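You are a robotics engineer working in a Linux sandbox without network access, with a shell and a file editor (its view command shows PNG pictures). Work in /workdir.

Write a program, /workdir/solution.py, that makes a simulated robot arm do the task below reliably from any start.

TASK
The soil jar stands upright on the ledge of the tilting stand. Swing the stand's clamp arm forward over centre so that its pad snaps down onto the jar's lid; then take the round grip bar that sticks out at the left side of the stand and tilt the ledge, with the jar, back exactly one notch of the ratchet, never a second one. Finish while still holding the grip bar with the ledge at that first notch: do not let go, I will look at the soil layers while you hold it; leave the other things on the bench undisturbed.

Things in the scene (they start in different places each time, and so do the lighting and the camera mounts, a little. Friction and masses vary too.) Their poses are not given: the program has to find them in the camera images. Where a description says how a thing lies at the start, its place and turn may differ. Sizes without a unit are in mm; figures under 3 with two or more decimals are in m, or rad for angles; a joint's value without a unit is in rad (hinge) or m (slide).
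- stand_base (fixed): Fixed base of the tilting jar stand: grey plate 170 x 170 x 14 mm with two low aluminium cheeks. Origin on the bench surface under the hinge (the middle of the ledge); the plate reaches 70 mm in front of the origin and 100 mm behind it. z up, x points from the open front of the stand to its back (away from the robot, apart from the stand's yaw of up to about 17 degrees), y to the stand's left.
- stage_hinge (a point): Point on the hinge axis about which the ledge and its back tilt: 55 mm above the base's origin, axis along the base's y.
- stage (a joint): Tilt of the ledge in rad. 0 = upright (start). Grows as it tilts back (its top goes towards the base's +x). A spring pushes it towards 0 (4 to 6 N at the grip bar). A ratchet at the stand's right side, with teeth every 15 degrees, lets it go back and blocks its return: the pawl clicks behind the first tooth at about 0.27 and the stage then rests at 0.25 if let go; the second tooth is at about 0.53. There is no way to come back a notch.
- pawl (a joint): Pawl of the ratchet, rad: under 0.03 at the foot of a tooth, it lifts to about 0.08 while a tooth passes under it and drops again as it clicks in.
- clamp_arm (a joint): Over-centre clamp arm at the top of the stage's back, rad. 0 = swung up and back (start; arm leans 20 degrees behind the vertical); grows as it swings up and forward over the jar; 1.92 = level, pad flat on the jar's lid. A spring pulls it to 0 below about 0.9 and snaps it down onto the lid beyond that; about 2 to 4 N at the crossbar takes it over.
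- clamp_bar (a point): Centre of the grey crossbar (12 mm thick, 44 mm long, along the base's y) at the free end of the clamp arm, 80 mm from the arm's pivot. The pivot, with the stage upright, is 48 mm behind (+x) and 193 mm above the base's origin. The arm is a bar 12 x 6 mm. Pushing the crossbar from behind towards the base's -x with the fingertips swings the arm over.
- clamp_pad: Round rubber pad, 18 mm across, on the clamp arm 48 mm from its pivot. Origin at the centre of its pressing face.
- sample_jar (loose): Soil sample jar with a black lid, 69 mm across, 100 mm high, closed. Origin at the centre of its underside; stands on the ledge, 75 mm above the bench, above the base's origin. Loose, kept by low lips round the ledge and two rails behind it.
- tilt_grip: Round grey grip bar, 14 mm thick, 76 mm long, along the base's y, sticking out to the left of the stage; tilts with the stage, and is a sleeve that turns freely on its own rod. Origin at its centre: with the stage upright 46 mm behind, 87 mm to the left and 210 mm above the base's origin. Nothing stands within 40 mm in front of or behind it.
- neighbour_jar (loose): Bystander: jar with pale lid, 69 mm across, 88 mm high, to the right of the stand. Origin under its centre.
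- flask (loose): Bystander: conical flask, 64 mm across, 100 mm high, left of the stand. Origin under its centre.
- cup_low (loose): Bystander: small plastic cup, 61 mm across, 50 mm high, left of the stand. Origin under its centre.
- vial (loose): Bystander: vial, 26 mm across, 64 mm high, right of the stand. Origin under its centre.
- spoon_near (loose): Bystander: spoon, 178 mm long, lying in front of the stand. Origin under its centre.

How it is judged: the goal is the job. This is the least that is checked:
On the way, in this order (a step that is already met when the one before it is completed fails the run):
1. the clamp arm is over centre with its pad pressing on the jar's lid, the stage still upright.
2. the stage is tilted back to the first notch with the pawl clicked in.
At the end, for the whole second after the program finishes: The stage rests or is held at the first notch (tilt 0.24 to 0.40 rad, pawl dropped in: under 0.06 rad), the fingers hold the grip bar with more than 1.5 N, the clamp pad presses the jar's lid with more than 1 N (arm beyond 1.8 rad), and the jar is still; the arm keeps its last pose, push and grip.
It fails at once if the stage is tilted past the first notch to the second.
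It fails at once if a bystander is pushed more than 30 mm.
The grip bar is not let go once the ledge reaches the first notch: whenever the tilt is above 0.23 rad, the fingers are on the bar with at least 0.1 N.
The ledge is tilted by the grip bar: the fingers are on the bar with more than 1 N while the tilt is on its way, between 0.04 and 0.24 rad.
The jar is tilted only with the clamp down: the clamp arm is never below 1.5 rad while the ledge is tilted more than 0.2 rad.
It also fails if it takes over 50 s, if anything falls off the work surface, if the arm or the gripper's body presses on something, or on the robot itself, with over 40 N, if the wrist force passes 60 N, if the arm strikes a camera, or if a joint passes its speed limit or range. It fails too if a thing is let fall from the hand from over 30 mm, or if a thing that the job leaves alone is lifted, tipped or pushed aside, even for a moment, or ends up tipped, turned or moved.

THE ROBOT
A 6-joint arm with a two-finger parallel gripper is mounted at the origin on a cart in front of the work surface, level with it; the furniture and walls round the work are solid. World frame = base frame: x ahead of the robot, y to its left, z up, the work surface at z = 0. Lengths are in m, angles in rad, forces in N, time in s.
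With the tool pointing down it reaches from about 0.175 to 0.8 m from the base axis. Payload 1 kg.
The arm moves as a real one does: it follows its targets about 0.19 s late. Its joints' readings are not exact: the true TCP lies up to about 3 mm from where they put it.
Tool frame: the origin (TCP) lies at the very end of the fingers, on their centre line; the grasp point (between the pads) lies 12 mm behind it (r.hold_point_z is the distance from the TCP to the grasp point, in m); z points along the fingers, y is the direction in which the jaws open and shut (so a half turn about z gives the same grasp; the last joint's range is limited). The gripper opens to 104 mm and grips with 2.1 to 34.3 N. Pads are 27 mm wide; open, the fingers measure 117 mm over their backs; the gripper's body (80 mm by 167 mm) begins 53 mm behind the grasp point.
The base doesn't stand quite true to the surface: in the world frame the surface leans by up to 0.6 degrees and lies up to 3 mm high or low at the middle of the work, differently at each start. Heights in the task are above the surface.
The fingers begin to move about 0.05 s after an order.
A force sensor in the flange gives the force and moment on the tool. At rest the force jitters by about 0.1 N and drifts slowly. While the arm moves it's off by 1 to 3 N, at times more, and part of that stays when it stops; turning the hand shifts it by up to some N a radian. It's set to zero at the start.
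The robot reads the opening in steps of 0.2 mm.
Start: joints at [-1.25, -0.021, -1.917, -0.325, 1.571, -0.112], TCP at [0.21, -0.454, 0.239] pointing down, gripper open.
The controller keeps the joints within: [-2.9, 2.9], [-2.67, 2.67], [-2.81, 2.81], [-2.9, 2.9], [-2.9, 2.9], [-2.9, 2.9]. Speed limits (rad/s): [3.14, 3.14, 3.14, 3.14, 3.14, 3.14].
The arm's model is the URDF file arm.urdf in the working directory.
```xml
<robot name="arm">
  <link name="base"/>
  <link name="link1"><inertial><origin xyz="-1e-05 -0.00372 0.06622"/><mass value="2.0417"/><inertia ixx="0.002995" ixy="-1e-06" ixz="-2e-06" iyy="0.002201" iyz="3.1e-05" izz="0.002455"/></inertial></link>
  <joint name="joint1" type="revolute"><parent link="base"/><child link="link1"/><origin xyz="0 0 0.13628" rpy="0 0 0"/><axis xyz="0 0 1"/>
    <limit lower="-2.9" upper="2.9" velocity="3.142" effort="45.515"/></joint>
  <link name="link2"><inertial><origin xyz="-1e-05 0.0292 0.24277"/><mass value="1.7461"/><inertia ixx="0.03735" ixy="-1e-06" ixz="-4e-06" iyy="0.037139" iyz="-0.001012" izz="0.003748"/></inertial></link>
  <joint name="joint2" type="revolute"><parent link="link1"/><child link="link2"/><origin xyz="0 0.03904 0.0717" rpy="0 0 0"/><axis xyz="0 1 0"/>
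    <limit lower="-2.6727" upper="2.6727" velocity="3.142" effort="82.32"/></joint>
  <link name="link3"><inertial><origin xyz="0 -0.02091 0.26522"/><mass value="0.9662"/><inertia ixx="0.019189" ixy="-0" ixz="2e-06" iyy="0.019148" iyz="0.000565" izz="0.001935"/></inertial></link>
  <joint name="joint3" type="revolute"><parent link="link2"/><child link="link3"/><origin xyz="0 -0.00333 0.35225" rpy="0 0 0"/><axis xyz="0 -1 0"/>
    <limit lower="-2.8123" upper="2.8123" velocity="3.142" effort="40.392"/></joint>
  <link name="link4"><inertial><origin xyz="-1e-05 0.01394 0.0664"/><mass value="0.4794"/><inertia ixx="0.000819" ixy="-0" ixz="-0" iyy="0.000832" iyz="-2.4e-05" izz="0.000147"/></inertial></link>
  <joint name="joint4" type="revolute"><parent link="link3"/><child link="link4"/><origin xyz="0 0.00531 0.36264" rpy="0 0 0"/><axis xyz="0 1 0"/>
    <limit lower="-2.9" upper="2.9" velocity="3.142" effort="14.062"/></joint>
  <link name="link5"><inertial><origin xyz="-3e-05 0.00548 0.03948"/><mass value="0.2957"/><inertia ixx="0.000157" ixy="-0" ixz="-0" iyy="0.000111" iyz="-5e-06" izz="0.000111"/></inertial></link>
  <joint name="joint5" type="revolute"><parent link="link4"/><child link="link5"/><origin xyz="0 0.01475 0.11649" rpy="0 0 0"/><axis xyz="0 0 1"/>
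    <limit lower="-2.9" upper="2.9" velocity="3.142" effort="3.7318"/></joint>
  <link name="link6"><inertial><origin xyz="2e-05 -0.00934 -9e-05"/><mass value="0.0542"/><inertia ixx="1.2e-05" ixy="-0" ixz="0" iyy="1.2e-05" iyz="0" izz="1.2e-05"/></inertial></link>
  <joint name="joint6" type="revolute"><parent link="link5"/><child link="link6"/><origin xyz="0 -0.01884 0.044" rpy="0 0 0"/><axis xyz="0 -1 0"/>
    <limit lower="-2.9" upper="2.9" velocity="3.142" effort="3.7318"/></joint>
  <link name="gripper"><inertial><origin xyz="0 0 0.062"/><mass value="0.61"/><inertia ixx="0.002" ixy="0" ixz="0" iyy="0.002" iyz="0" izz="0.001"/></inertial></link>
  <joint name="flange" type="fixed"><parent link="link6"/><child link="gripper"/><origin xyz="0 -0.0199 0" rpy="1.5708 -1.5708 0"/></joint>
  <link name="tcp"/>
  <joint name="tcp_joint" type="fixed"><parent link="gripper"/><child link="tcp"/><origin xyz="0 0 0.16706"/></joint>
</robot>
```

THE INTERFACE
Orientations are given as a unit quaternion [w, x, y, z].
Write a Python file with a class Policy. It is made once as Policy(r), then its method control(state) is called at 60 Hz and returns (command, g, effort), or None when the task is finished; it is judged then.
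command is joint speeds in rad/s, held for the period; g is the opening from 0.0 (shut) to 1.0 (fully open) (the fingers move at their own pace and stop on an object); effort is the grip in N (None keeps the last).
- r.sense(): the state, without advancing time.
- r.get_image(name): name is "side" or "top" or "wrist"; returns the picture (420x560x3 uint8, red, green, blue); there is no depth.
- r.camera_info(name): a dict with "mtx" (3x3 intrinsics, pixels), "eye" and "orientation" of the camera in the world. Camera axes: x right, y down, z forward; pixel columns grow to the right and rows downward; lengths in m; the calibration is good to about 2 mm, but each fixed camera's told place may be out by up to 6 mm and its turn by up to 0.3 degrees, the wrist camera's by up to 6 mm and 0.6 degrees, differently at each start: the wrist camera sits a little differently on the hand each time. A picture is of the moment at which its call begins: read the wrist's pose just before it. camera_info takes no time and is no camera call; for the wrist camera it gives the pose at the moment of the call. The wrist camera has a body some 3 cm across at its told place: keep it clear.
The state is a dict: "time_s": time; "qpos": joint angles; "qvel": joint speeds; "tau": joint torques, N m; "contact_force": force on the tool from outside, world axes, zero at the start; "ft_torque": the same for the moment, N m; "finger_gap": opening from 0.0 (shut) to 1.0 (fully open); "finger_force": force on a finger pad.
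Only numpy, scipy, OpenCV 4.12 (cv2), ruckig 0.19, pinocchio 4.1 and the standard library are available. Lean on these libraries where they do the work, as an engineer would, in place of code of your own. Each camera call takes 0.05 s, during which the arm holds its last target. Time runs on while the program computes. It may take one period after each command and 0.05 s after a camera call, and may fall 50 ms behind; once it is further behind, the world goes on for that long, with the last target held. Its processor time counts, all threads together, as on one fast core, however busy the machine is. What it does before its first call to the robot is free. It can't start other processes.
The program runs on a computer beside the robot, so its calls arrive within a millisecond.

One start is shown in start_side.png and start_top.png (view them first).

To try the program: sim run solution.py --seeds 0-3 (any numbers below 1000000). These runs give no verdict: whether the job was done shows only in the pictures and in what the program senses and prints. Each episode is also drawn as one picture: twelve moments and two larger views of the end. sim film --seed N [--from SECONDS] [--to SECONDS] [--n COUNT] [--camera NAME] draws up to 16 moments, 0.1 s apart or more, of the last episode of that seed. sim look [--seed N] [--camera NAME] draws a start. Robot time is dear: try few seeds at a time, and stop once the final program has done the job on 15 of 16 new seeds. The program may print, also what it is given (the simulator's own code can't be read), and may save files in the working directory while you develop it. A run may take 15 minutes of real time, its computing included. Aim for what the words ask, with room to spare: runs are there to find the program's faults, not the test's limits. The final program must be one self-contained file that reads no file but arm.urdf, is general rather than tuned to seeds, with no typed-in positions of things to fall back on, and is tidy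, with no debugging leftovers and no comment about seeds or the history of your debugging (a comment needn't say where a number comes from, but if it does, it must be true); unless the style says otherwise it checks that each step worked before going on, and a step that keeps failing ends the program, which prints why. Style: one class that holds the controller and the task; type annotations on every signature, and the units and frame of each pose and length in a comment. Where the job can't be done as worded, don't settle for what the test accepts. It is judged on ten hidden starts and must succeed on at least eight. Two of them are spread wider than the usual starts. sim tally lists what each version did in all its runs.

View /workdir/start_side.png

View /workdir/start_top.png

```bash
cd /workdir; ls -la; sim --help; cat arm.urdf | head -5; nproc; python3 -V
```

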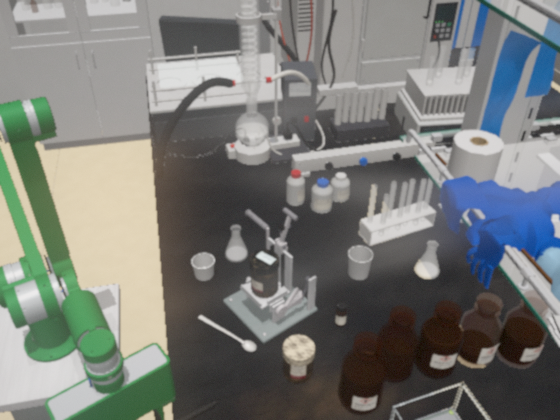

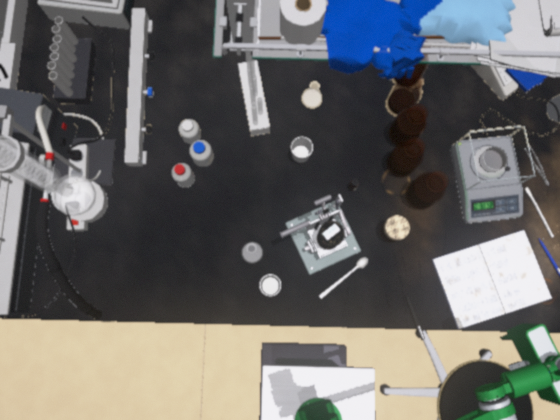

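```text
total 688
drwxr-xr-x  3 agent agent   4096 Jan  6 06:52 .
drwxr-xr-x 23 root  root    4096 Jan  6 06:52 ..
-rw-r--r--  1 agent agent   3043 Jan  1  1970 arm.urdf
drwxr-xr-x  2 agent agent   4096 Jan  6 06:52 pics
-rw-r--r--  1 agent agent 349822 Jan  1  1970 start_side.png
-rw-r--r--  1 agent agent 332861 Jan  1  1970 start_top.png
usage: sim [-h] {run,look,film,tally} ...

positional arguments:
  {run,look,film,tally}

options:
  -h, --help            show this help message and exit
<robot name="arm">
  <link name="base"/>
  <link name="link1"><inertial><origin xyz="-1e-05 -0.00372 0.06622"/><mass value="2.0417"/><inertia ixx="0.002995" ixy="-1e-06" ixz="-2e-06" iyy="0.002201" iyz="3.1e-05" izz="0.002455"/></inertial></link>
  <joint name="joint1" type="revolute"><parent link="base"/><child link="link1"/><origin xyz="0 0 0.13628" rpy="0 0 0"/><axis xyz="0 0 1"/>
    <limit lower="-2.9" upper="2.9" velocity="3.142" effort="45.515"/></joint>
4
Python 3.13.15
```

```bash
cd /workdir; for c in run look film tally; do sim $c --help; done; ls pics; python3 -c "
import cv2,pinocchio,ruckig,scipy;print(cv2.__version__,scipy.__version__)
import matplotlib"
python3 -c "
import cv2
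for n,(x,y) in dict(side=(190,190),top=(240,170)).items():
    im=cv2.imread(f'start_{n}.png');c=im[y:y+170,x:x+170];cv2.imwrite(f'/tmp/c_{n}.png',cv2.resize(c,None,fx=5,fy=5,interpolation=cv2.INTER_CUBIC))
"
```

View /tmp/c_side.png

View /tmp/c_top.png

```text
usage: sim run [-h] [--seeds SEEDS] [--film] program

positional arguments:
  program

options:
  -h, --help     show this help message and exit
  --seeds SEEDS
  --film
usage: sim look [-h] [--seed SEED] [--camera CAMERA]

options:
  -h, --help       show this help message and exit
  --seed SEED
  --camera CAMERA
usage: sim film [-h] [--seed SEED] [--from START] [--to STOP] [--n N]
                [--camera CAMERA]

options:
  -h, --help       show this help message and exit
  --seed SEED
  --from START
  --to STOP
  --n N
  --camera CAMERA
usage: sim tally [-h] [program]

positional arguments:
  program

options:
  -h, --help  show this help message and exit
4.12.0 1.16.1
Traceback (most recent call last):
  File "<string>", line 3, in <module>
    import matplotlib
ModuleNotFoundError: No module named 'matplotlib'
```

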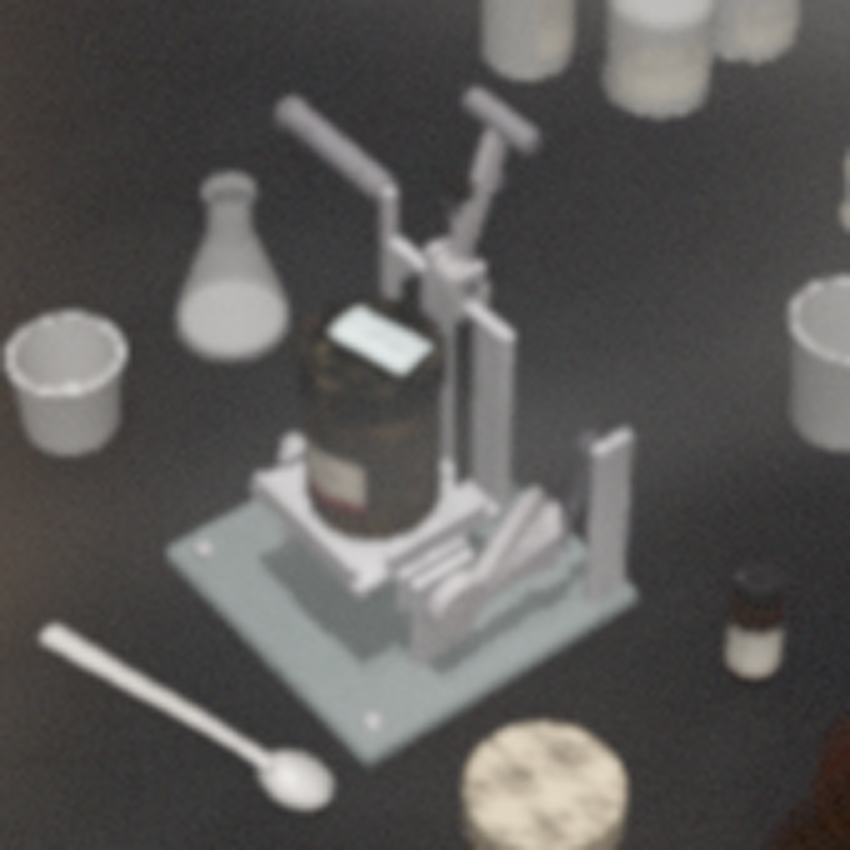

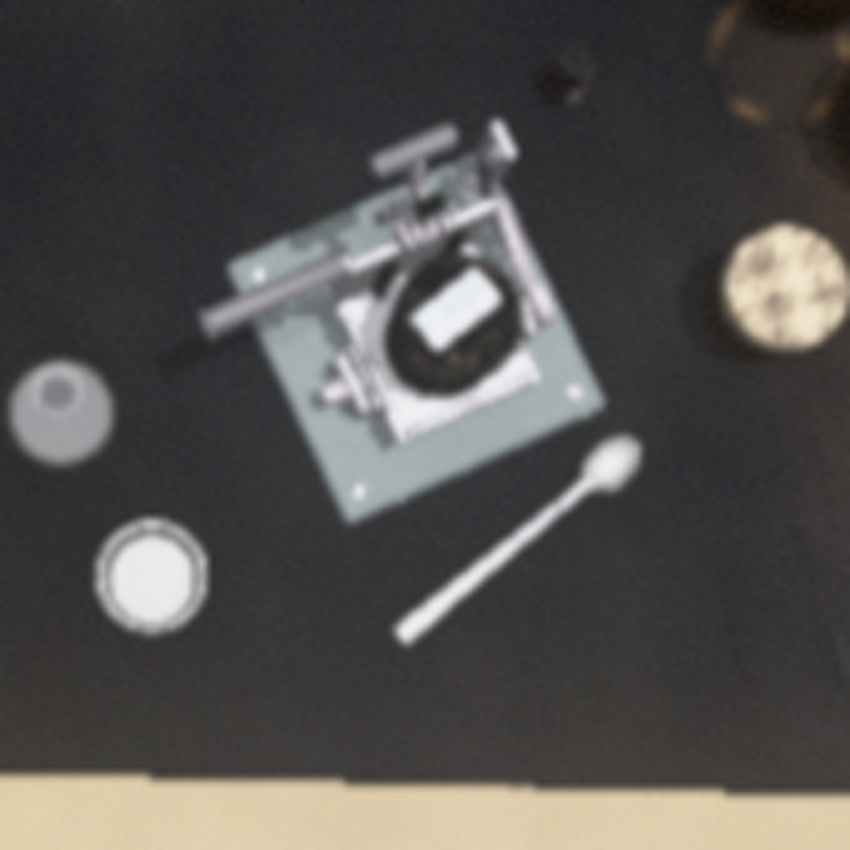

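```bash
cd /workdir; for s in 1 2 3 4 5 6; do sim look --seed $s --camera top; done; sim look --seed 1 --camera wrist; sim look --seed 1; ls pics
```

```text
picture: /workdir/pics/look_1.png
picture: /workdir/pics/look_2.png
picture: /workdir/pics/look_3.png
picture: /workdir/pics/look_4.png
picture: /workdir/pics/look_5.png
picture: /workdir/pics/look_6.png
picture: /workdir/pics/look_7.png
picture: /workdir/pics/look_8.png
look_1.png
look_2.png
look_3.png
look_4.png
look_5.png
look_6.png
look_7.png
look_8.png
```

```bash
cd /workdir; python3 -c "
import cv2,numpy as np
ims=[cv2.imread(f'pics/look_{i}.png') for i in range(1,9)];print([i.shape for i in ims])
cv2.imwrite('/tmp/m.png',np.vstack([np.hstack(ims[0:3]),np.hstack(ims[3:6])]))"
```

View /tmp/m.png

View /workdir/pics/look_7.png

View /workdir/pics/look_8.png

```text
[(420, 560, 3), (420, 560, 3), (420, 560, 3), (420, 560, 3), (420, 560, 3), (420, 560, 3), (420, 560, 3), (420, 560, 3)]
```

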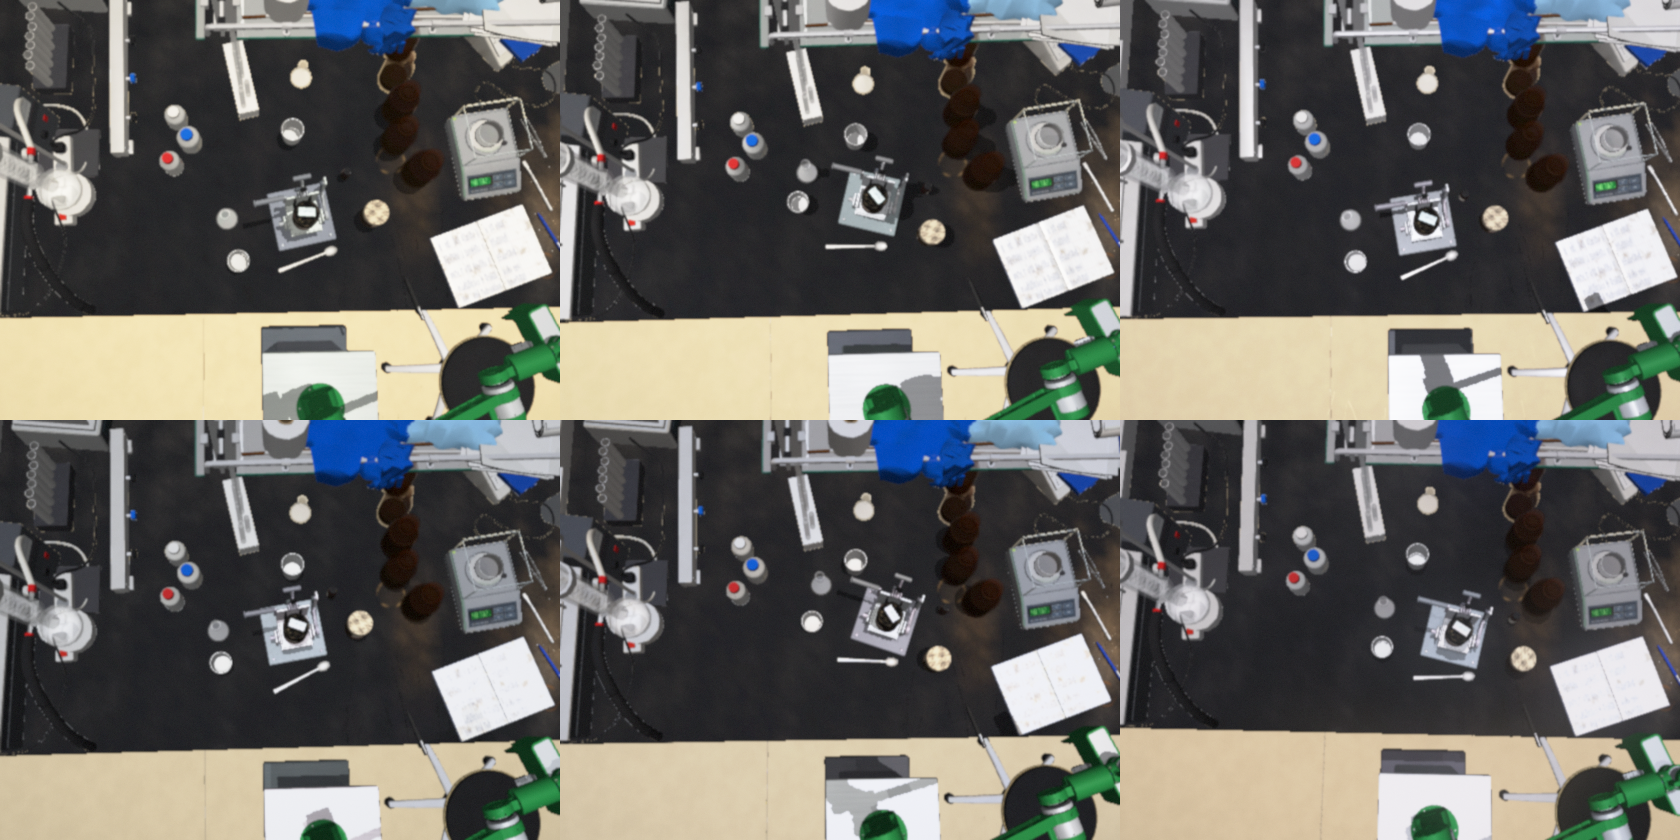

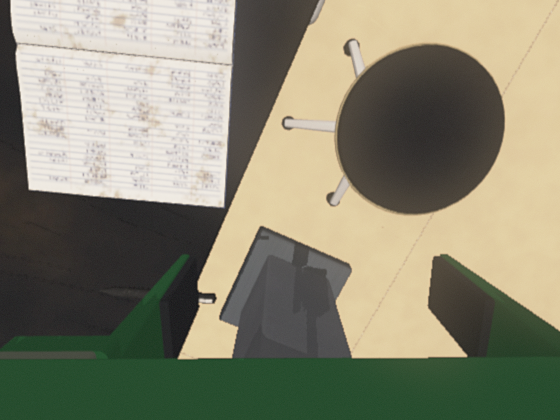

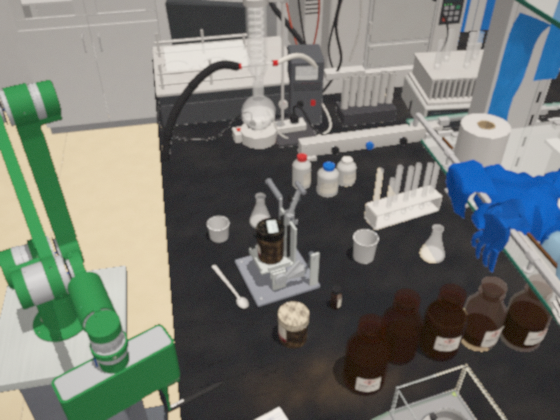

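```bash
cd /workdir; mkdir -p dev data; cat > dev/probe0.py <<'E'
import numpy as np, pickle, time
class Policy:
    def __init__(s,r):
        s.r=r
    def control(s,st):
        r=s.r
        print(st, r.hold_point_z, [a for a in dir(r) if not a.startswith('_')])
        d={}
        for n in ('top','side','wrist'):
            ci=r.camera_info(n); print(n,ci); d[n]=(ci,r.get_image(n))
        d['q']=st['qpos']
        pickle.dump(d,open('data/p0.pkl','wb'))
        return None
E
sim run dev/probe0.py --seeds 0
python3 - <<'E'
import pickle,numpy as np,pinocchio as pin
from scipy.spatial.transform import Rotation as R
np.set_printoptions(precision=4,suppress=True)
d=pickle.load(open('data/p0.pkl','rb'))
m=pin.buildModelFromUrdf('arm.urdf');D=m.createData();pin.framesForwardKinematics(m,D,np.array(d['q']));T=D.oMf[m.getFrameId('tcp')]
print(T)
for n in('top','side','wrist'):
    ci=d[n][0];Rc=R.from_quat(ci['orientation'],scalar_first=True).as_matrix();print(n,Rc)
print(T.inverse()*pin.SE3(Rc,np.array(ci['eye'])))
for f in m.frames: print(f.name,D.oMf[m.getFrameId(f.name,f.type)].translation)
E
```

```text
seed 0: ran (1.45 s)
  peaks (forces smoothed over 0.04 s; joint_speed as a share of its limit): {'wrist_N': 0.02, 'joint_speed': 0.0}
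  printed:
    {'time_s': 0.0, 'qpos': array([-1.24771942, -0.02056567, -1.92026485, -0.32021101,  1.57238966,
           -0.11185594]), 'qvel': array([ 7.87508079e-05, -6.11444701e-04, -6.34636206e-04, -2.56739403e-04,
           -1.65136367e-03, -5.56032676e-04]), 'tau': array([-1.82550272e-02, -1.04937058e+01,  9.12026579e+00, -1.81733711e+00,
           -3.46387818e-03,  2.35989694e-03]), 'contact_force': array([0., 0., 0.]), 'ft_torque': array([-6.89360063e-05, -9.69951632e-04,  5.86733829e-04]), 'finger_force': 0.0, 'finger_gap': 1.0} 0.0115 ['PlanningError', 'camera_info', 'get_image', 'hold_point_z', 'sense']
    top {'mtx': array([[506.39824862,   0.        , 276.26921529],
           [  0.        , 506.39824862, 211.87927428],
           [  0.        ,   0.        ,   1.        ]]), 'eye': array([0.33191975, 0.13097294, 1.46909697]), 'orientation': array([-0.06108403,  0.70538702, -0.70374935,  0.05860671])}
    side {'mtx': array([[559.15311575,   0.        , 270.12401846],
           [  0.        , 559.15311575, 213.20830647],
           [  0.        ,   0.        ,   1.        ]]), 'eye': array([ 0.31583293, -0.96815926,  1.0215794 ]), 'orientation': array([-0.43984583,  0.89154943, -0.10104489,  0.03827783])}
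    wrist {'mtx': array([[353.54878965,   0.        , 278.46125118],
           [  0.        , 353.54878965, 214.29360079],
           [  0.        ,   0.        ,   1.        ]]), 'eye': array([ 0.25655386, -0.5045735 ,  0.38089311]), 'orientation': array([-0.02730033, -0.21403002,  0.96807363,  0.12759029])}
1 run
  R =
   0.421335   -0.906904 -0.00124526
  -0.906866   -0.421329  0.00874944
-0.00845957 -0.00255716   -0.999961
  p =  0.210241 -0.451251  0.235834

top [[ 0.0026 -0.9857  0.1687]
 [-1.     -0.002   0.0037]
 [-0.0033 -0.1687 -0.9857]]
side [[ 0.9766 -0.1465  0.1571]
 [-0.2138 -0.5927  0.7766]
 [-0.0206 -0.792  -0.6101]]
wrist [[-0.9069 -0.4074 -0.1075]
 [-0.4214  0.8758  0.2353]
 [-0.0018  0.2587 -0.966 ]]
  R =
 2.71412e-05    -0.968106    -0.250539
           1 -0.000173796  0.000779895
-0.000798564    -0.250539     0.968106
  p =  0.0666427 -0.0199054  -0.145578

universe [0. 0. 0.]
base [0. 0. 0.]
joint1 [0.     0.     0.1363]
link1 [0.     0.     0.1363]
joint2 [0.037  0.0124 0.208 ]
link2 [0.037  0.0124 0.208 ]
joint3 [0.0316 0.0182 0.5602]
link3 [0.0316 0.0182 0.5602]
joint4 [ 0.1456 -0.3056  0.443 ]
link4 [ 0.1456 -0.3056  0.443 ]
joint5 [ 0.1965 -0.4113  0.442 ]
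link5 [ 0.1965 -0.4113  0.442 ]
joint6 [ 0.2105 -0.4529  0.4228]
link6 [ 0.2105 -0.4529  0.4228]
flange [ 0.2104 -0.4527  0.4029]
gripper [ 0.2104 -0.4527  0.4029]
tcp_joint [ 0.2102 -0.4513  0.2358]
tcp [ 0.2102 -0.4513  0.2358]
```

```bash
cd /workdir; cat > dev/coarse.py <<'E'
import numpy as np, cv2, pinocchio as pin
from scipy.spatial.transform import Rotation
def campose(ci): return pin.SE3(Rotation.from_quat(ci['orientation'],scalar_first=True).as_matrix(),np.array(ci['eye']))
def outline():
    L={}
    def rect(x0,x1,y0,y1,ends):
        P=[]
        for y in np.arange(y0+.003,y1-.002,.004): P+= [(x0,y,-1,0),(x1,y,1,0)]
        if ends:
            for x in np.arange(x0+.003,x1-.002,.004): P+= [(x,y0,0,-1),(x,y1,0,1)]
        return np.array(P)
    return [(0.014,rect(-.07,.1,-.085,.085,True),.6),(0.21,rect(.039,.053,.049,.125,False),.25),(.2682,rect(.0694,.0814,-.022,.022,False),.15)]
def search(img,K,T,cell=.003):
    xs=np.arange(0.1,0.9,cell);ys=np.arange(-.55,.55,cell)
    X,Y=np.meshgrid(xs,ys)
    g=np.log(cv2.cvtColor(img,cv2.COLOR_RGB2GRAY).astype(np.float32)+20)
    fields=[]
    for z,P,w in outline():
        pc=(np.stack([X,Y,np.full_like(X,z)],-1)-T.translation)@T.rotation@K.T
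        r=cv2.remap(g,(pc[...,0]/pc[...,2]).astype(np.float32),(pc[...,1]/pc[...,2]).astype(np.float32),cv2.INTER_LINEAR,borderMode=cv2.BORDER_REPLICATE)
        r=cv2.GaussianBlur(r,(0,0),.8)
        gx=cv2.Sobel(r,-1,1,0)/8;gy=cv2.Sobel(r,-1,0,1)/8;m=np.hypot(gx,gy)+.08
        fields.append((gx/m,gy/m))
    n=int(.16/cell);S=[];yaws=np.radians(np.arange(-45,46,3))
    for a in yaws:
        R=np.array([[np.cos(a),-np.sin(a)],[np.sin(a),np.cos(a)]]);s=0
        for (z,P,w),f in zip(outline(),fields):
            ij=np.rint(P[:,:2]@R.T/cell).astype(int)+n;N=P[:,2:]@R.T
            for k in range(2):
                Kk=np.zeros((2*n+1,2*n+1),np.float32);np.add.at(Kk,(ij[:,1],ij[:,0]),-N[:,k]*w/len(P))
                s=s+cv2.filter2D(f[k],-1,Kk,borderType=cv2.BORDER_CONSTANT)
        S.append(s)
    S=np.array(S);a,j,i=np.unravel_index(S.argmax(),S.shape)
    B=S.max(0);B[np.hypot(X-xs[i],Y-ys[j])<.04]=0
    return xs[i],ys[j],yaws[a],S.max(),B.max()
if __name__=='__main__':
    import pickle,time
    d=pickle.load(open('data/p0.pkl','rb'))
    for n in('top','side'):
        t=time.process_time();print(search(d[n][1],d[n][0]['mtx'],campose(d[n][0])),time.process_time()-t)
E
python3 dev/coarse.py
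```

```text
(np.float64(0.5470000000000004), np.float64(0.0650000000000005), np.float64(0.20943951023931956), np.float32(0.61585397), np.float32(0.31060153)) 0.810104467
(np.float64(0.5410000000000004), np.float64(0.0650000000000005), np.float64(0.20943951023931956), np.float32(0.4559183), np.float32(0.34005025)) 0.6782811120000003
```

```bash
cd /workdir; cat dev/coarse.py | sed '/^if __name__/,$d' > dev/probe1.py; cat >> dev/probe1.py <<'E'
import pickle,os
DT=1/60
class Policy:
    def __init__(s,r):
        s.r=r;s.m=pin.buildModelFromUrdf('arm.urdf');s.D=s.m.createData();s.f=s.m.getFrameId('tcp');s.gen=s.run();s.log=[]
    def fk(s,q):
        pin.framesForwardKinematics(s.m,s.D,q);return s.D.oMf[s.f].copy()
    def ik(s,T,q):
        q=q.copy()
        for _ in range(100):
            e=pin.log6(s.fk(q).actInv(T)).vector
            if np.linalg.norm(e)<1e-6:break
            J=pin.computeFrameJacobian(s.m,s.D,q,s.f);dq=np.linalg.solve(J.T@J+1e-5*np.eye(6),J.T@e);q+=dq*min(1,.3/np.abs(dq).max())
        return q
    def down(s,p,psi):
        c,n=np.cos(psi),np.sin(psi);return pin.SE3(np.array([[c,n,0],[n,-c,0],[0,0,-1.]]),np.array(p,float))
    def move(s,T,dur):
        q0=s.q.copy();q1=s.ik(T,q0);n=int(dur/DT);print(q1.round(2))
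        for i in range(1,n+1):
            u=i/n;q=q0+(q1-q0)*(10*u**3-15*u**4+6*u**5);v=(q-s.q)/DT;s.q=q;yield v
    def wait(s,d):
        for i in range(int(d/DT)):yield np.zeros(6)
    def shot(s,n):
        st=s.r.sense();ci=s.r.camera_info(n);im=s.r.get_image(n);s.shots.append((n,ci,im,st['qpos']));return im,ci
    def run(s):
        s.q=s.st['qpos'].copy();s.shots=[]
        im,ci=s.shot('top');s.shot('side');x,y,a,sc,b=search(im,ci['mtx'],campose(ci));print(x,y,a,sc,b)
        T=s.fk(s.q);T.translation[2]=.40;yield from s.move(T,1.)
        c=np.array([x+.02*np.cos(a),y+.02*np.sin(a),.37])
        for k,dp in enumerate((-np.pi/2,0,np.pi/2)):
            psi=a+dp
            yield from s.move(s.down(c-.03*np.array([np.cos(psi),np.sin(psi),0]),psi),2. if k==0 else 1.4)
            yield from s.wait(.6)
            print('err',(s.st['qpos']-s.q).round(4),s.st['contact_force'].round(2),s.st['time_s'])
            s.shot('wrist')
            if k==1: s.shot('side')
        n=len([f for f in os.listdir('data') if f.startswith('v')])
        pickle.dump(dict(shots=s.shots,guess=(x,y,a),log=s.log),open(f'data/v{x:.3f}_{y:.3f}.pkl','wb'))
    def control(s,st):
        s.st=st;v=next(s.gen,None)
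        s.log.append((st,s.q.copy()))
        return None if v is None else (v,1.,None)
E
sim run dev/probe1.py --seeds 0-2; ls data
python3 - <<'E'
import pickle,glob,cv2,numpy as np
rows=[]
for f in sorted(glob.glob('data/v*.pkl')):
    d=pickle.load(open(f,'rb'));rows.append(np.hstack([s[2] for s in d['shots'] if s[0]=='wrist']))
cv2.imwrite('/tmp/m.png',np.vstack(rows)[...,::-1])
E
```

View /tmp/m.png

```text
seed 0: ran (9.92 s, 0.72 s of it while the program computed)
  peaks (forces smoothed over 0.04 s; joint_speed as a share of its limit): {'wrist_N': 1.15, 'joint_speed': 0.66}
  printed:
    0.5470000000000004 0.0650000000000005 0.20943951023931956 0.61585397 0.31060153
    [-1.25 -0.07 -1.51  0.14  1.57 -0.11]
    [ 0.08  0.12 -1.4   0.05  1.57  1.44]
    err [-0.0025 -0.0001  0.0037 -0.0049 -0.0028  0.0002] [ 2.07 -0.55 -0.19] 4.4167
    [ 0.01  0.04 -1.48  0.04  1.57 -0.2 ]
    err [-0.002   0.0002  0.0041 -0.005  -0.0011 -0.0004] [-10.99  -5.34  -0.09] 6.4667
    [-0.03  0.14 -1.38  0.05  1.57 -1.81]
    err [-0.0021 -0.0002  0.0035 -0.0051 -0.0016  0.0001] [ -6.31 -18.74   0.06] 8.5667
seed 1: ran (9.82 s, 0.62 s of it while the program computed)
  peaks (forces smoothed over 0.04 s; joint_speed as a share of its limit): {'wrist_N': 1.09, 'joint_speed': 0.66}
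  printed:
    0.5170000000000003 0.047000000000000486 0.15707963267948966 0.60633993 0.36374357
    [-1.25 -0.07 -1.51  0.14  1.57 -0.11]
    [ 0.04  0.03 -1.49  0.04  1.57  1.46]
    err [ 0.0017 -0.0001  0.0038 -0.0049  0.001   0.0004] [-1.66 -0.94  0.19] 4.3167
    [-0.02 -0.05 -1.57  0.04  1.57 -0.18]
    err [ 0.0012  0.0001  0.0041 -0.0053  0.0021 -0.0002] [ 1.99  7.98 -0.13] 6.3667
    [-0.07  0.05 -1.48  0.04  1.57 -1.79]
    err [ 0.0024 -0.0002  0.0035 -0.0049  0.0018  0.0002] [-6.62 11.84  0.11] 8.4667
seed 2: ran (9.82 s, 0.62 s of it while the program computed)
  peaks (forces smoothed over 0.04 s; joint_speed as a share of its limit): {'wrist_N': 1.14, 'joint_speed': 0.66}
  printed:
    0.5770000000000004 0.023000000000000465 -0.2617993877991494 0.69523203 0.32609662
    [-1.25 -0.07 -1.51  0.14  1.57 -0.11]
    [-0.01  0.23 -1.27  0.07  1.57  1.82]
    err [-0.0025 -0.0001  0.     -0.005  -0.003   0.0002] [-1.07 -1.72  0.15] 4.325
    [-0.05  0.12 -1.4   0.05  1.57  0.21]
    err [-0.002   0.0002  0.0003 -0.0051 -0.0009 -0.0004] [ 0.62  2.34 -0.01] 6.375
    [-0.11  0.18 -1.33  0.06  1.57 -1.42]
    err [-0.0021 -0.0002 -0.0003 -0.0052 -0.0016  0.    ] [-3.23  3.48  0.04] 8.475
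seed 0 drawn, picture: /workdir/pics/film_4_0.png
seed 1 drawn, picture: /workdir/pics/film_4_1.png
seed 2 drawn, picture: /workdir/pics/film_4_2.png
3 run
p0.pkl
v0.517_0.047.pkl
v0.547_0.065.pkl
v0.577_0.023.pkl
```

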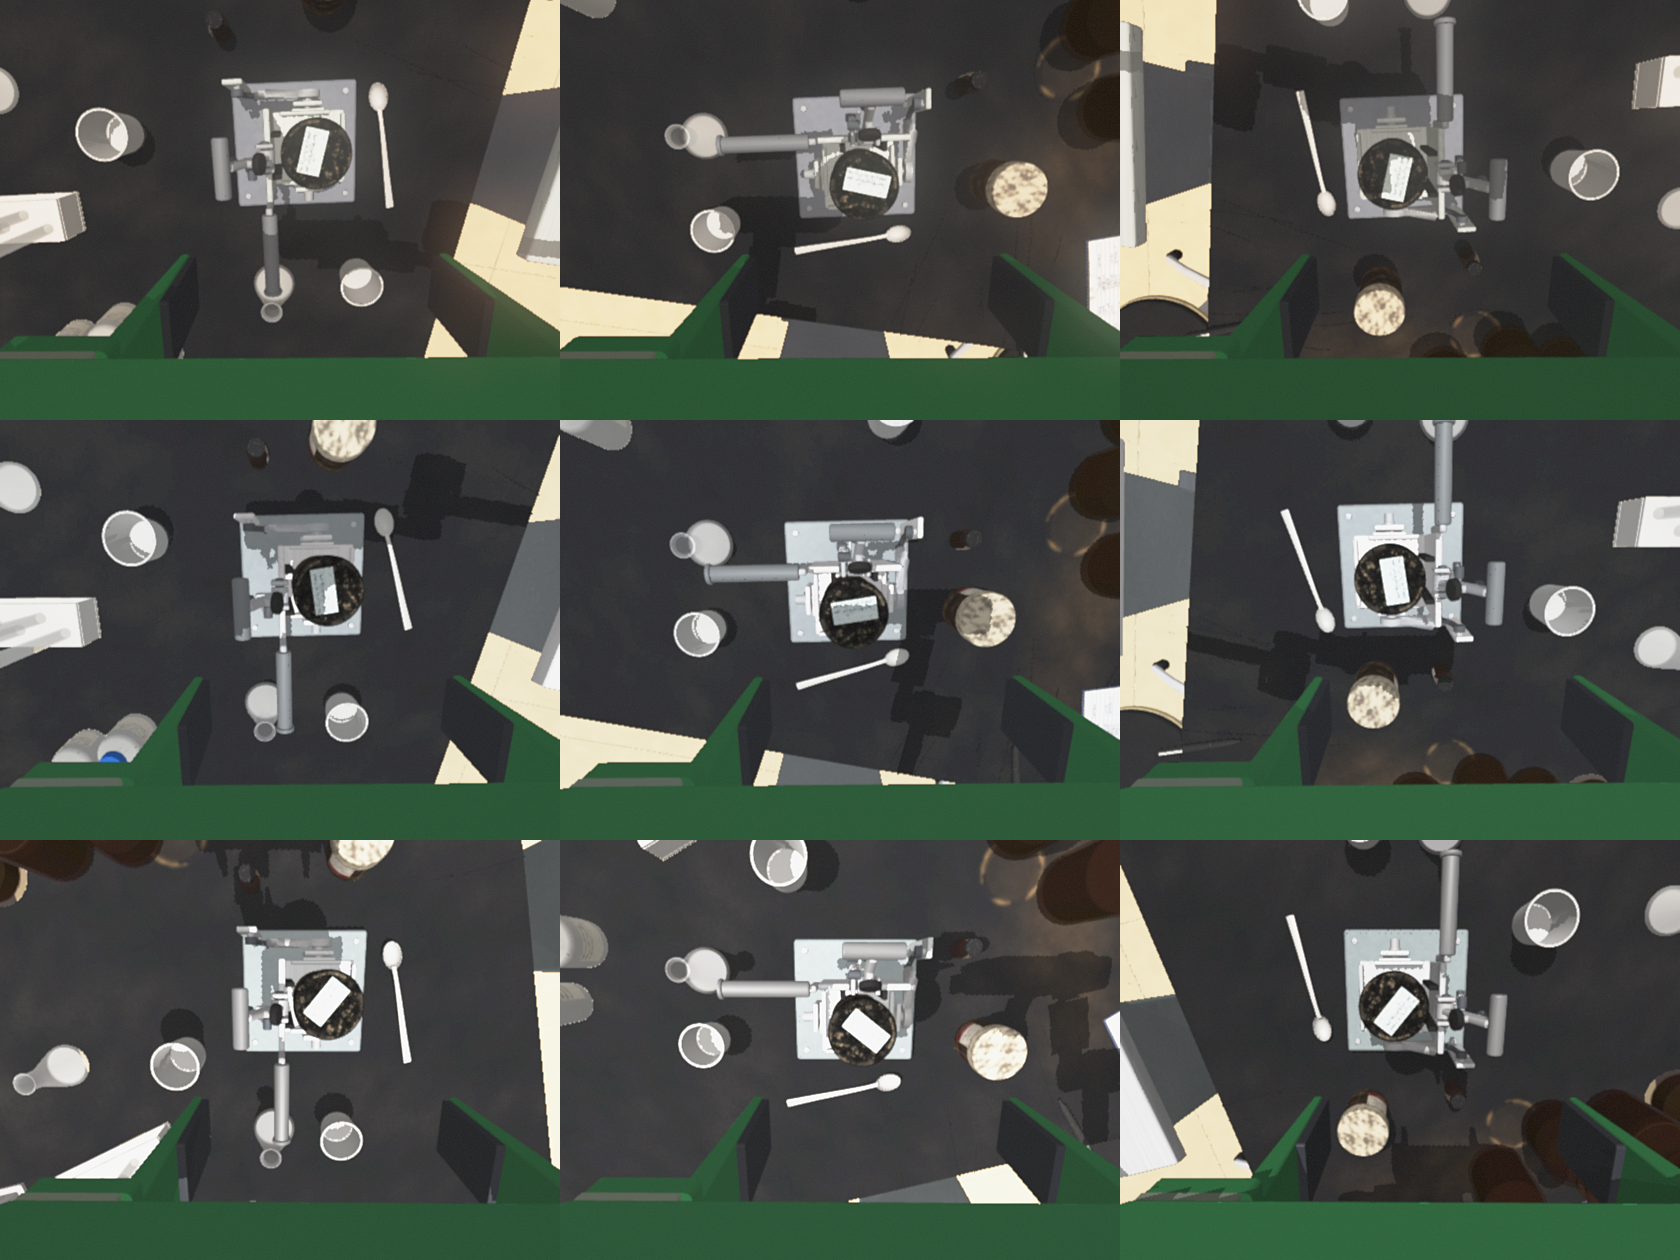

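```bash
cd /workdir; python3 - <<'E'
import pickle,glob,cv2,numpy as np
np.set_printoptions(precision=4,suppress=True,linewidth=200)
d=pickle.load(open('data/v0.577_0.023.pkl','rb'))
w=[s[2] for s in d['shots'] if s[0]=='wrist']
s=[s[2] for s in d['shots'] if s[0]=='side']
z=lambda im,x,y,W=280,H=260,f=3:cv2.resize(im[y:y+H,x:x+W],None,fx=f,fy=f,interpolation=cv2.INTER_CUBIC)
cv2.imwrite('/tmp/m.png',np.vstack([np.hstack([z(w[0],160,70),z(w[1],130,20)]),np.hstack([z(w[2],160,0),z(s[1],150,70)])])[...,::-1])
L=d['log']
for st,q in L[::12]: print(round(st['time_s'],2),st['qpos']-q,st['qvel'],st['contact_force'].round(2))
E
```

View /tmp/m.png

```text
0.0 [ 0.  0. -0. -0. -0.  0.] [-0.0002 -0.0008  0.     -0.0007  0.0013 -0.0003] [0. 0. 0.]
0.93 [-0.      0.0031 -0.027  -0.0313 -0.0001 -0.    ] [-0.0008 -0.0064  0.0577  0.0547 -0.0073  0.0009] [-0.36  0.09 -0.08]
1.12 [-0.0007  0.0112 -0.0989 -0.1118 -0.0009 -0.    ] [-0.0034 -0.0427  0.3842  0.4274  0.0003  0.0004] [-0.11 -0.11 -0.66]
1.32 [-0.0009  0.0155 -0.1377 -0.1558 -0.0009 -0.    ] [-0.0008 -0.0766  0.6822  0.7445 -0.0007  0.    ] [-0.26 -1.33 -1.62]
1.52 [-0.001   0.0108 -0.1004 -0.1169 -0.0009 -0.    ] [-0.0004 -0.072   0.6204  0.6761 -0.0001 -0.0005] [ 0.88  0.1  -1.65]
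1.73 [-0.001   0.0024 -0.0289 -0.0389 -0.0009 -0.    ] [ 0.0005 -0.0301  0.2612  0.2918  0.0002 -0.    ] [ 0.13 -0.8  -0.66]
1.93 [-0.0143 -0.0028 -0.007  -0.009  -0.0013 -0.0192] [ 0.0025 -0.0001  0.0427  0.0503 -0.0034  0.0413] [-0.52 -0.25 -0.42]
2.12 [-0.0649 -0.0159 -0.0118 -0.0023 -0.0041 -0.0921] [ 0.2212  0.0512  0.0475  0.0009 -0.091   0.3416] [-0.89 -0.15 -0.06]
2.33 [-0.1281 -0.0313 -0.0237  0.0031 -0.0046 -0.192 ] [ 0.5181  0.1254  0.1005 -0.0271 -0.0005  0.8101] [-0.77 -0.34 -0.66]
2.52 [-0.1863 -0.0452 -0.0347  0.0062 -0.0043 -0.2829] [ 0.8361  0.2018  0.1601 -0.0447 -0.0002  1.306 ] [-1.3 -1.9  0.9]
2.73 [-0.2209 -0.0535 -0.0414  0.0081 -0.004  -0.3375] [ 1.0584  0.2558  0.2027 -0.058  -0.0007  1.6544] [ 0.65  0.44 -1.98]
2.92 [-0.2227 -0.0539 -0.0419  0.0082 -0.0035 -0.3398] [ 1.1273  0.2716  0.2155 -0.0602  0.0017  1.7936] [-1.54  0.54 -0.48]
3.12 [-0.1883 -0.0463 -0.036   0.0065 -0.0034 -0.2886] [ 1.0711  0.246   0.196  -0.0546 -0.0003  1.6212] [-0.46 -1.9  -0.08]
3.33 [-0.1296 -0.0328 -0.0252  0.0036 -0.0001 -0.2006] [ 0.7645  0.1838  0.1467 -0.038   0.0376  1.1756] [-0.14 -2.59  0.12]
3.52 [-0.0642 -0.0172 -0.0128  0.0002  0.0001 -0.099 ] [ 0.4359  0.1046  0.0837 -0.0229 -0.0003  0.6809] [-0.25 -0.58  0.63]
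3.73 [-0.0162 -0.0057 -0.0036 -0.0025 -0.0002 -0.024 ] [ 0.1403  0.0377  0.0306 -0.0149 -0.0089  0.2231] [-1.89 -1.7   0.65]
3.92 [-0.004  -0.0015 -0.0006 -0.0043 -0.0013 -0.0028] [ 0.0154  0.0097  0.0047 -0.0048 -0.0018  0.0351] [-1.13 -1.31  0.6 ]
4.12 [-0.0029 -0.0004 -0.0001 -0.0048 -0.0043  0.0001] [ 0.0027  0.0023  0.0007 -0.0028  0.0044  0.0033] [-1.35 -1.9   0.37]
4.33 [-0.0025 -0.0001  0.     -0.005  -0.003   0.0003] [ 0.0017  0.0012 -0.0011 -0.0006  0.0059 -0.0002] [-1.07 -1.72  0.15]
4.58 [-0.0011  0.0032  0.0038 -0.0045 -0.0021  0.0431] [ 0.0001  0.     -0.0001 -0.0016  0.0032 -0.0973] [-0.84 -1.    0.75]
4.78 [ 0.0036  0.0157  0.0183 -0.0029 -0.0019  0.1838] [-0.0101 -0.0409 -0.051  -0.0075 -0.0001 -0.6819] [ 0.31 -1.42 -0.33]
4.97 [ 0.0077  0.0265  0.0307 -0.0011 -0.0019  0.3341] [-0.0347 -0.1034 -0.1194 -0.0177 -0.0002 -1.4934] [-0.98 -1.2  -1.5 ]
5.17 [ 0.0093  0.031   0.0361 -0.0004 -0.0019  0.4008] [-0.0468 -0.1394 -0.162  -0.0246  0.0004 -2.0008] [ 0.12 -0.47 -0.98]
5.38 [ 0.0079  0.027   0.0317 -0.001  -0.0019  0.3416] [-0.0461 -0.1336 -0.1559 -0.0231 -0.0019 -1.9045] [ 0.13  2.12 -0.86]
5.58 [ 0.0044  0.0167  0.0198 -0.0027 -0.0019  0.195 ] [-0.0305 -0.0897 -0.103  -0.0152  0.0009 -1.2824] [-0.26  2.68  0.4 ]
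5.78 [ 0.0009  0.0067  0.0081 -0.0044 -0.0019  0.051 ] [-0.0119 -0.0323 -0.0385 -0.0065  0.0004 -0.4708] [0.61 1.51 0.52]
5.97 [-0.0006  0.0027  0.0032 -0.005  -0.0003  0.006 ] [-0.0062 -0.0146 -0.0174 -0.0006  0.0174 -0.0738] [0.32 2.32 0.08]
6.17 [-0.0016  0.0008  0.001  -0.0051  0.0002 -0.    ] [-0.0039 -0.0052 -0.0067 -0.0002 -0.0083 -0.0064] [0.48 2.4  0.45]
6.38 [-0.002   0.0002  0.0003 -0.0051 -0.0009 -0.0004] [-0.0002 -0.0012 -0.0024  0.0005 -0.003   0.0002] [ 0.62  2.34 -0.01]
6.67 [-0.0005 -0.0017 -0.0019 -0.0053 -0.0014  0.0434] [-0.0032  0.0005 -0.0003  0.0002 -0.0006 -0.0802] [ 0.45  2.26 -0.3 ]
6.88 [ 0.0049 -0.0094 -0.0107 -0.0065 -0.0014  0.1899] [-0.0262  0.0144  0.0116  0.0001  0.0016 -0.6919] [0.48 2.17 1.34]
7.08 [ 0.0106 -0.0158 -0.0181 -0.0082 -0.0014  0.3423] [-0.0562  0.0553  0.0636  0.0079  0.0002 -1.5139] [-0.    3.28 -0.31]
7.28 [ 0.013  -0.0183 -0.021  -0.0085 -0.0014  0.4098] [-0.0757  0.0751  0.0856  0.0106 -0.0002 -2.0282] [-0.89  1.84  1.94]
7.47 [ 0.0109 -0.0162 -0.0186 -0.0083 -0.0014  0.3501] [-0.0726  0.0724  0.0819  0.0099 -0.0009 -1.9982] [-1.79  2.7   0.48]
7.67 [ 0.0052 -0.0106 -0.0123 -0.0074 -0.0015  0.2014] [-0.0493  0.0488  0.0553  0.0076  0.0029 -1.2967] [-2.08  3.04  0.41]
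7.88 [-0.0003 -0.0052 -0.0061 -0.0067 -0.0015  0.0554] [-0.0176  0.017   0.0213  0.003  -0.0002 -0.4781] [-3.64  3.    0.14]
8.07 [-0.0019 -0.0027 -0.0029 -0.0059 -0.0015  0.0082] [-0.0031  0.0124  0.0165  0.0035 -0.0029 -0.0823] [-3.59  3.78  0.71]
8.28 [-0.002  -0.0009 -0.0009 -0.0054 -0.0016  0.0009] [-0.0005  0.0061  0.0052  0.0012 -0.0004 -0.0111] [-3.45  3.27  0.05]
```

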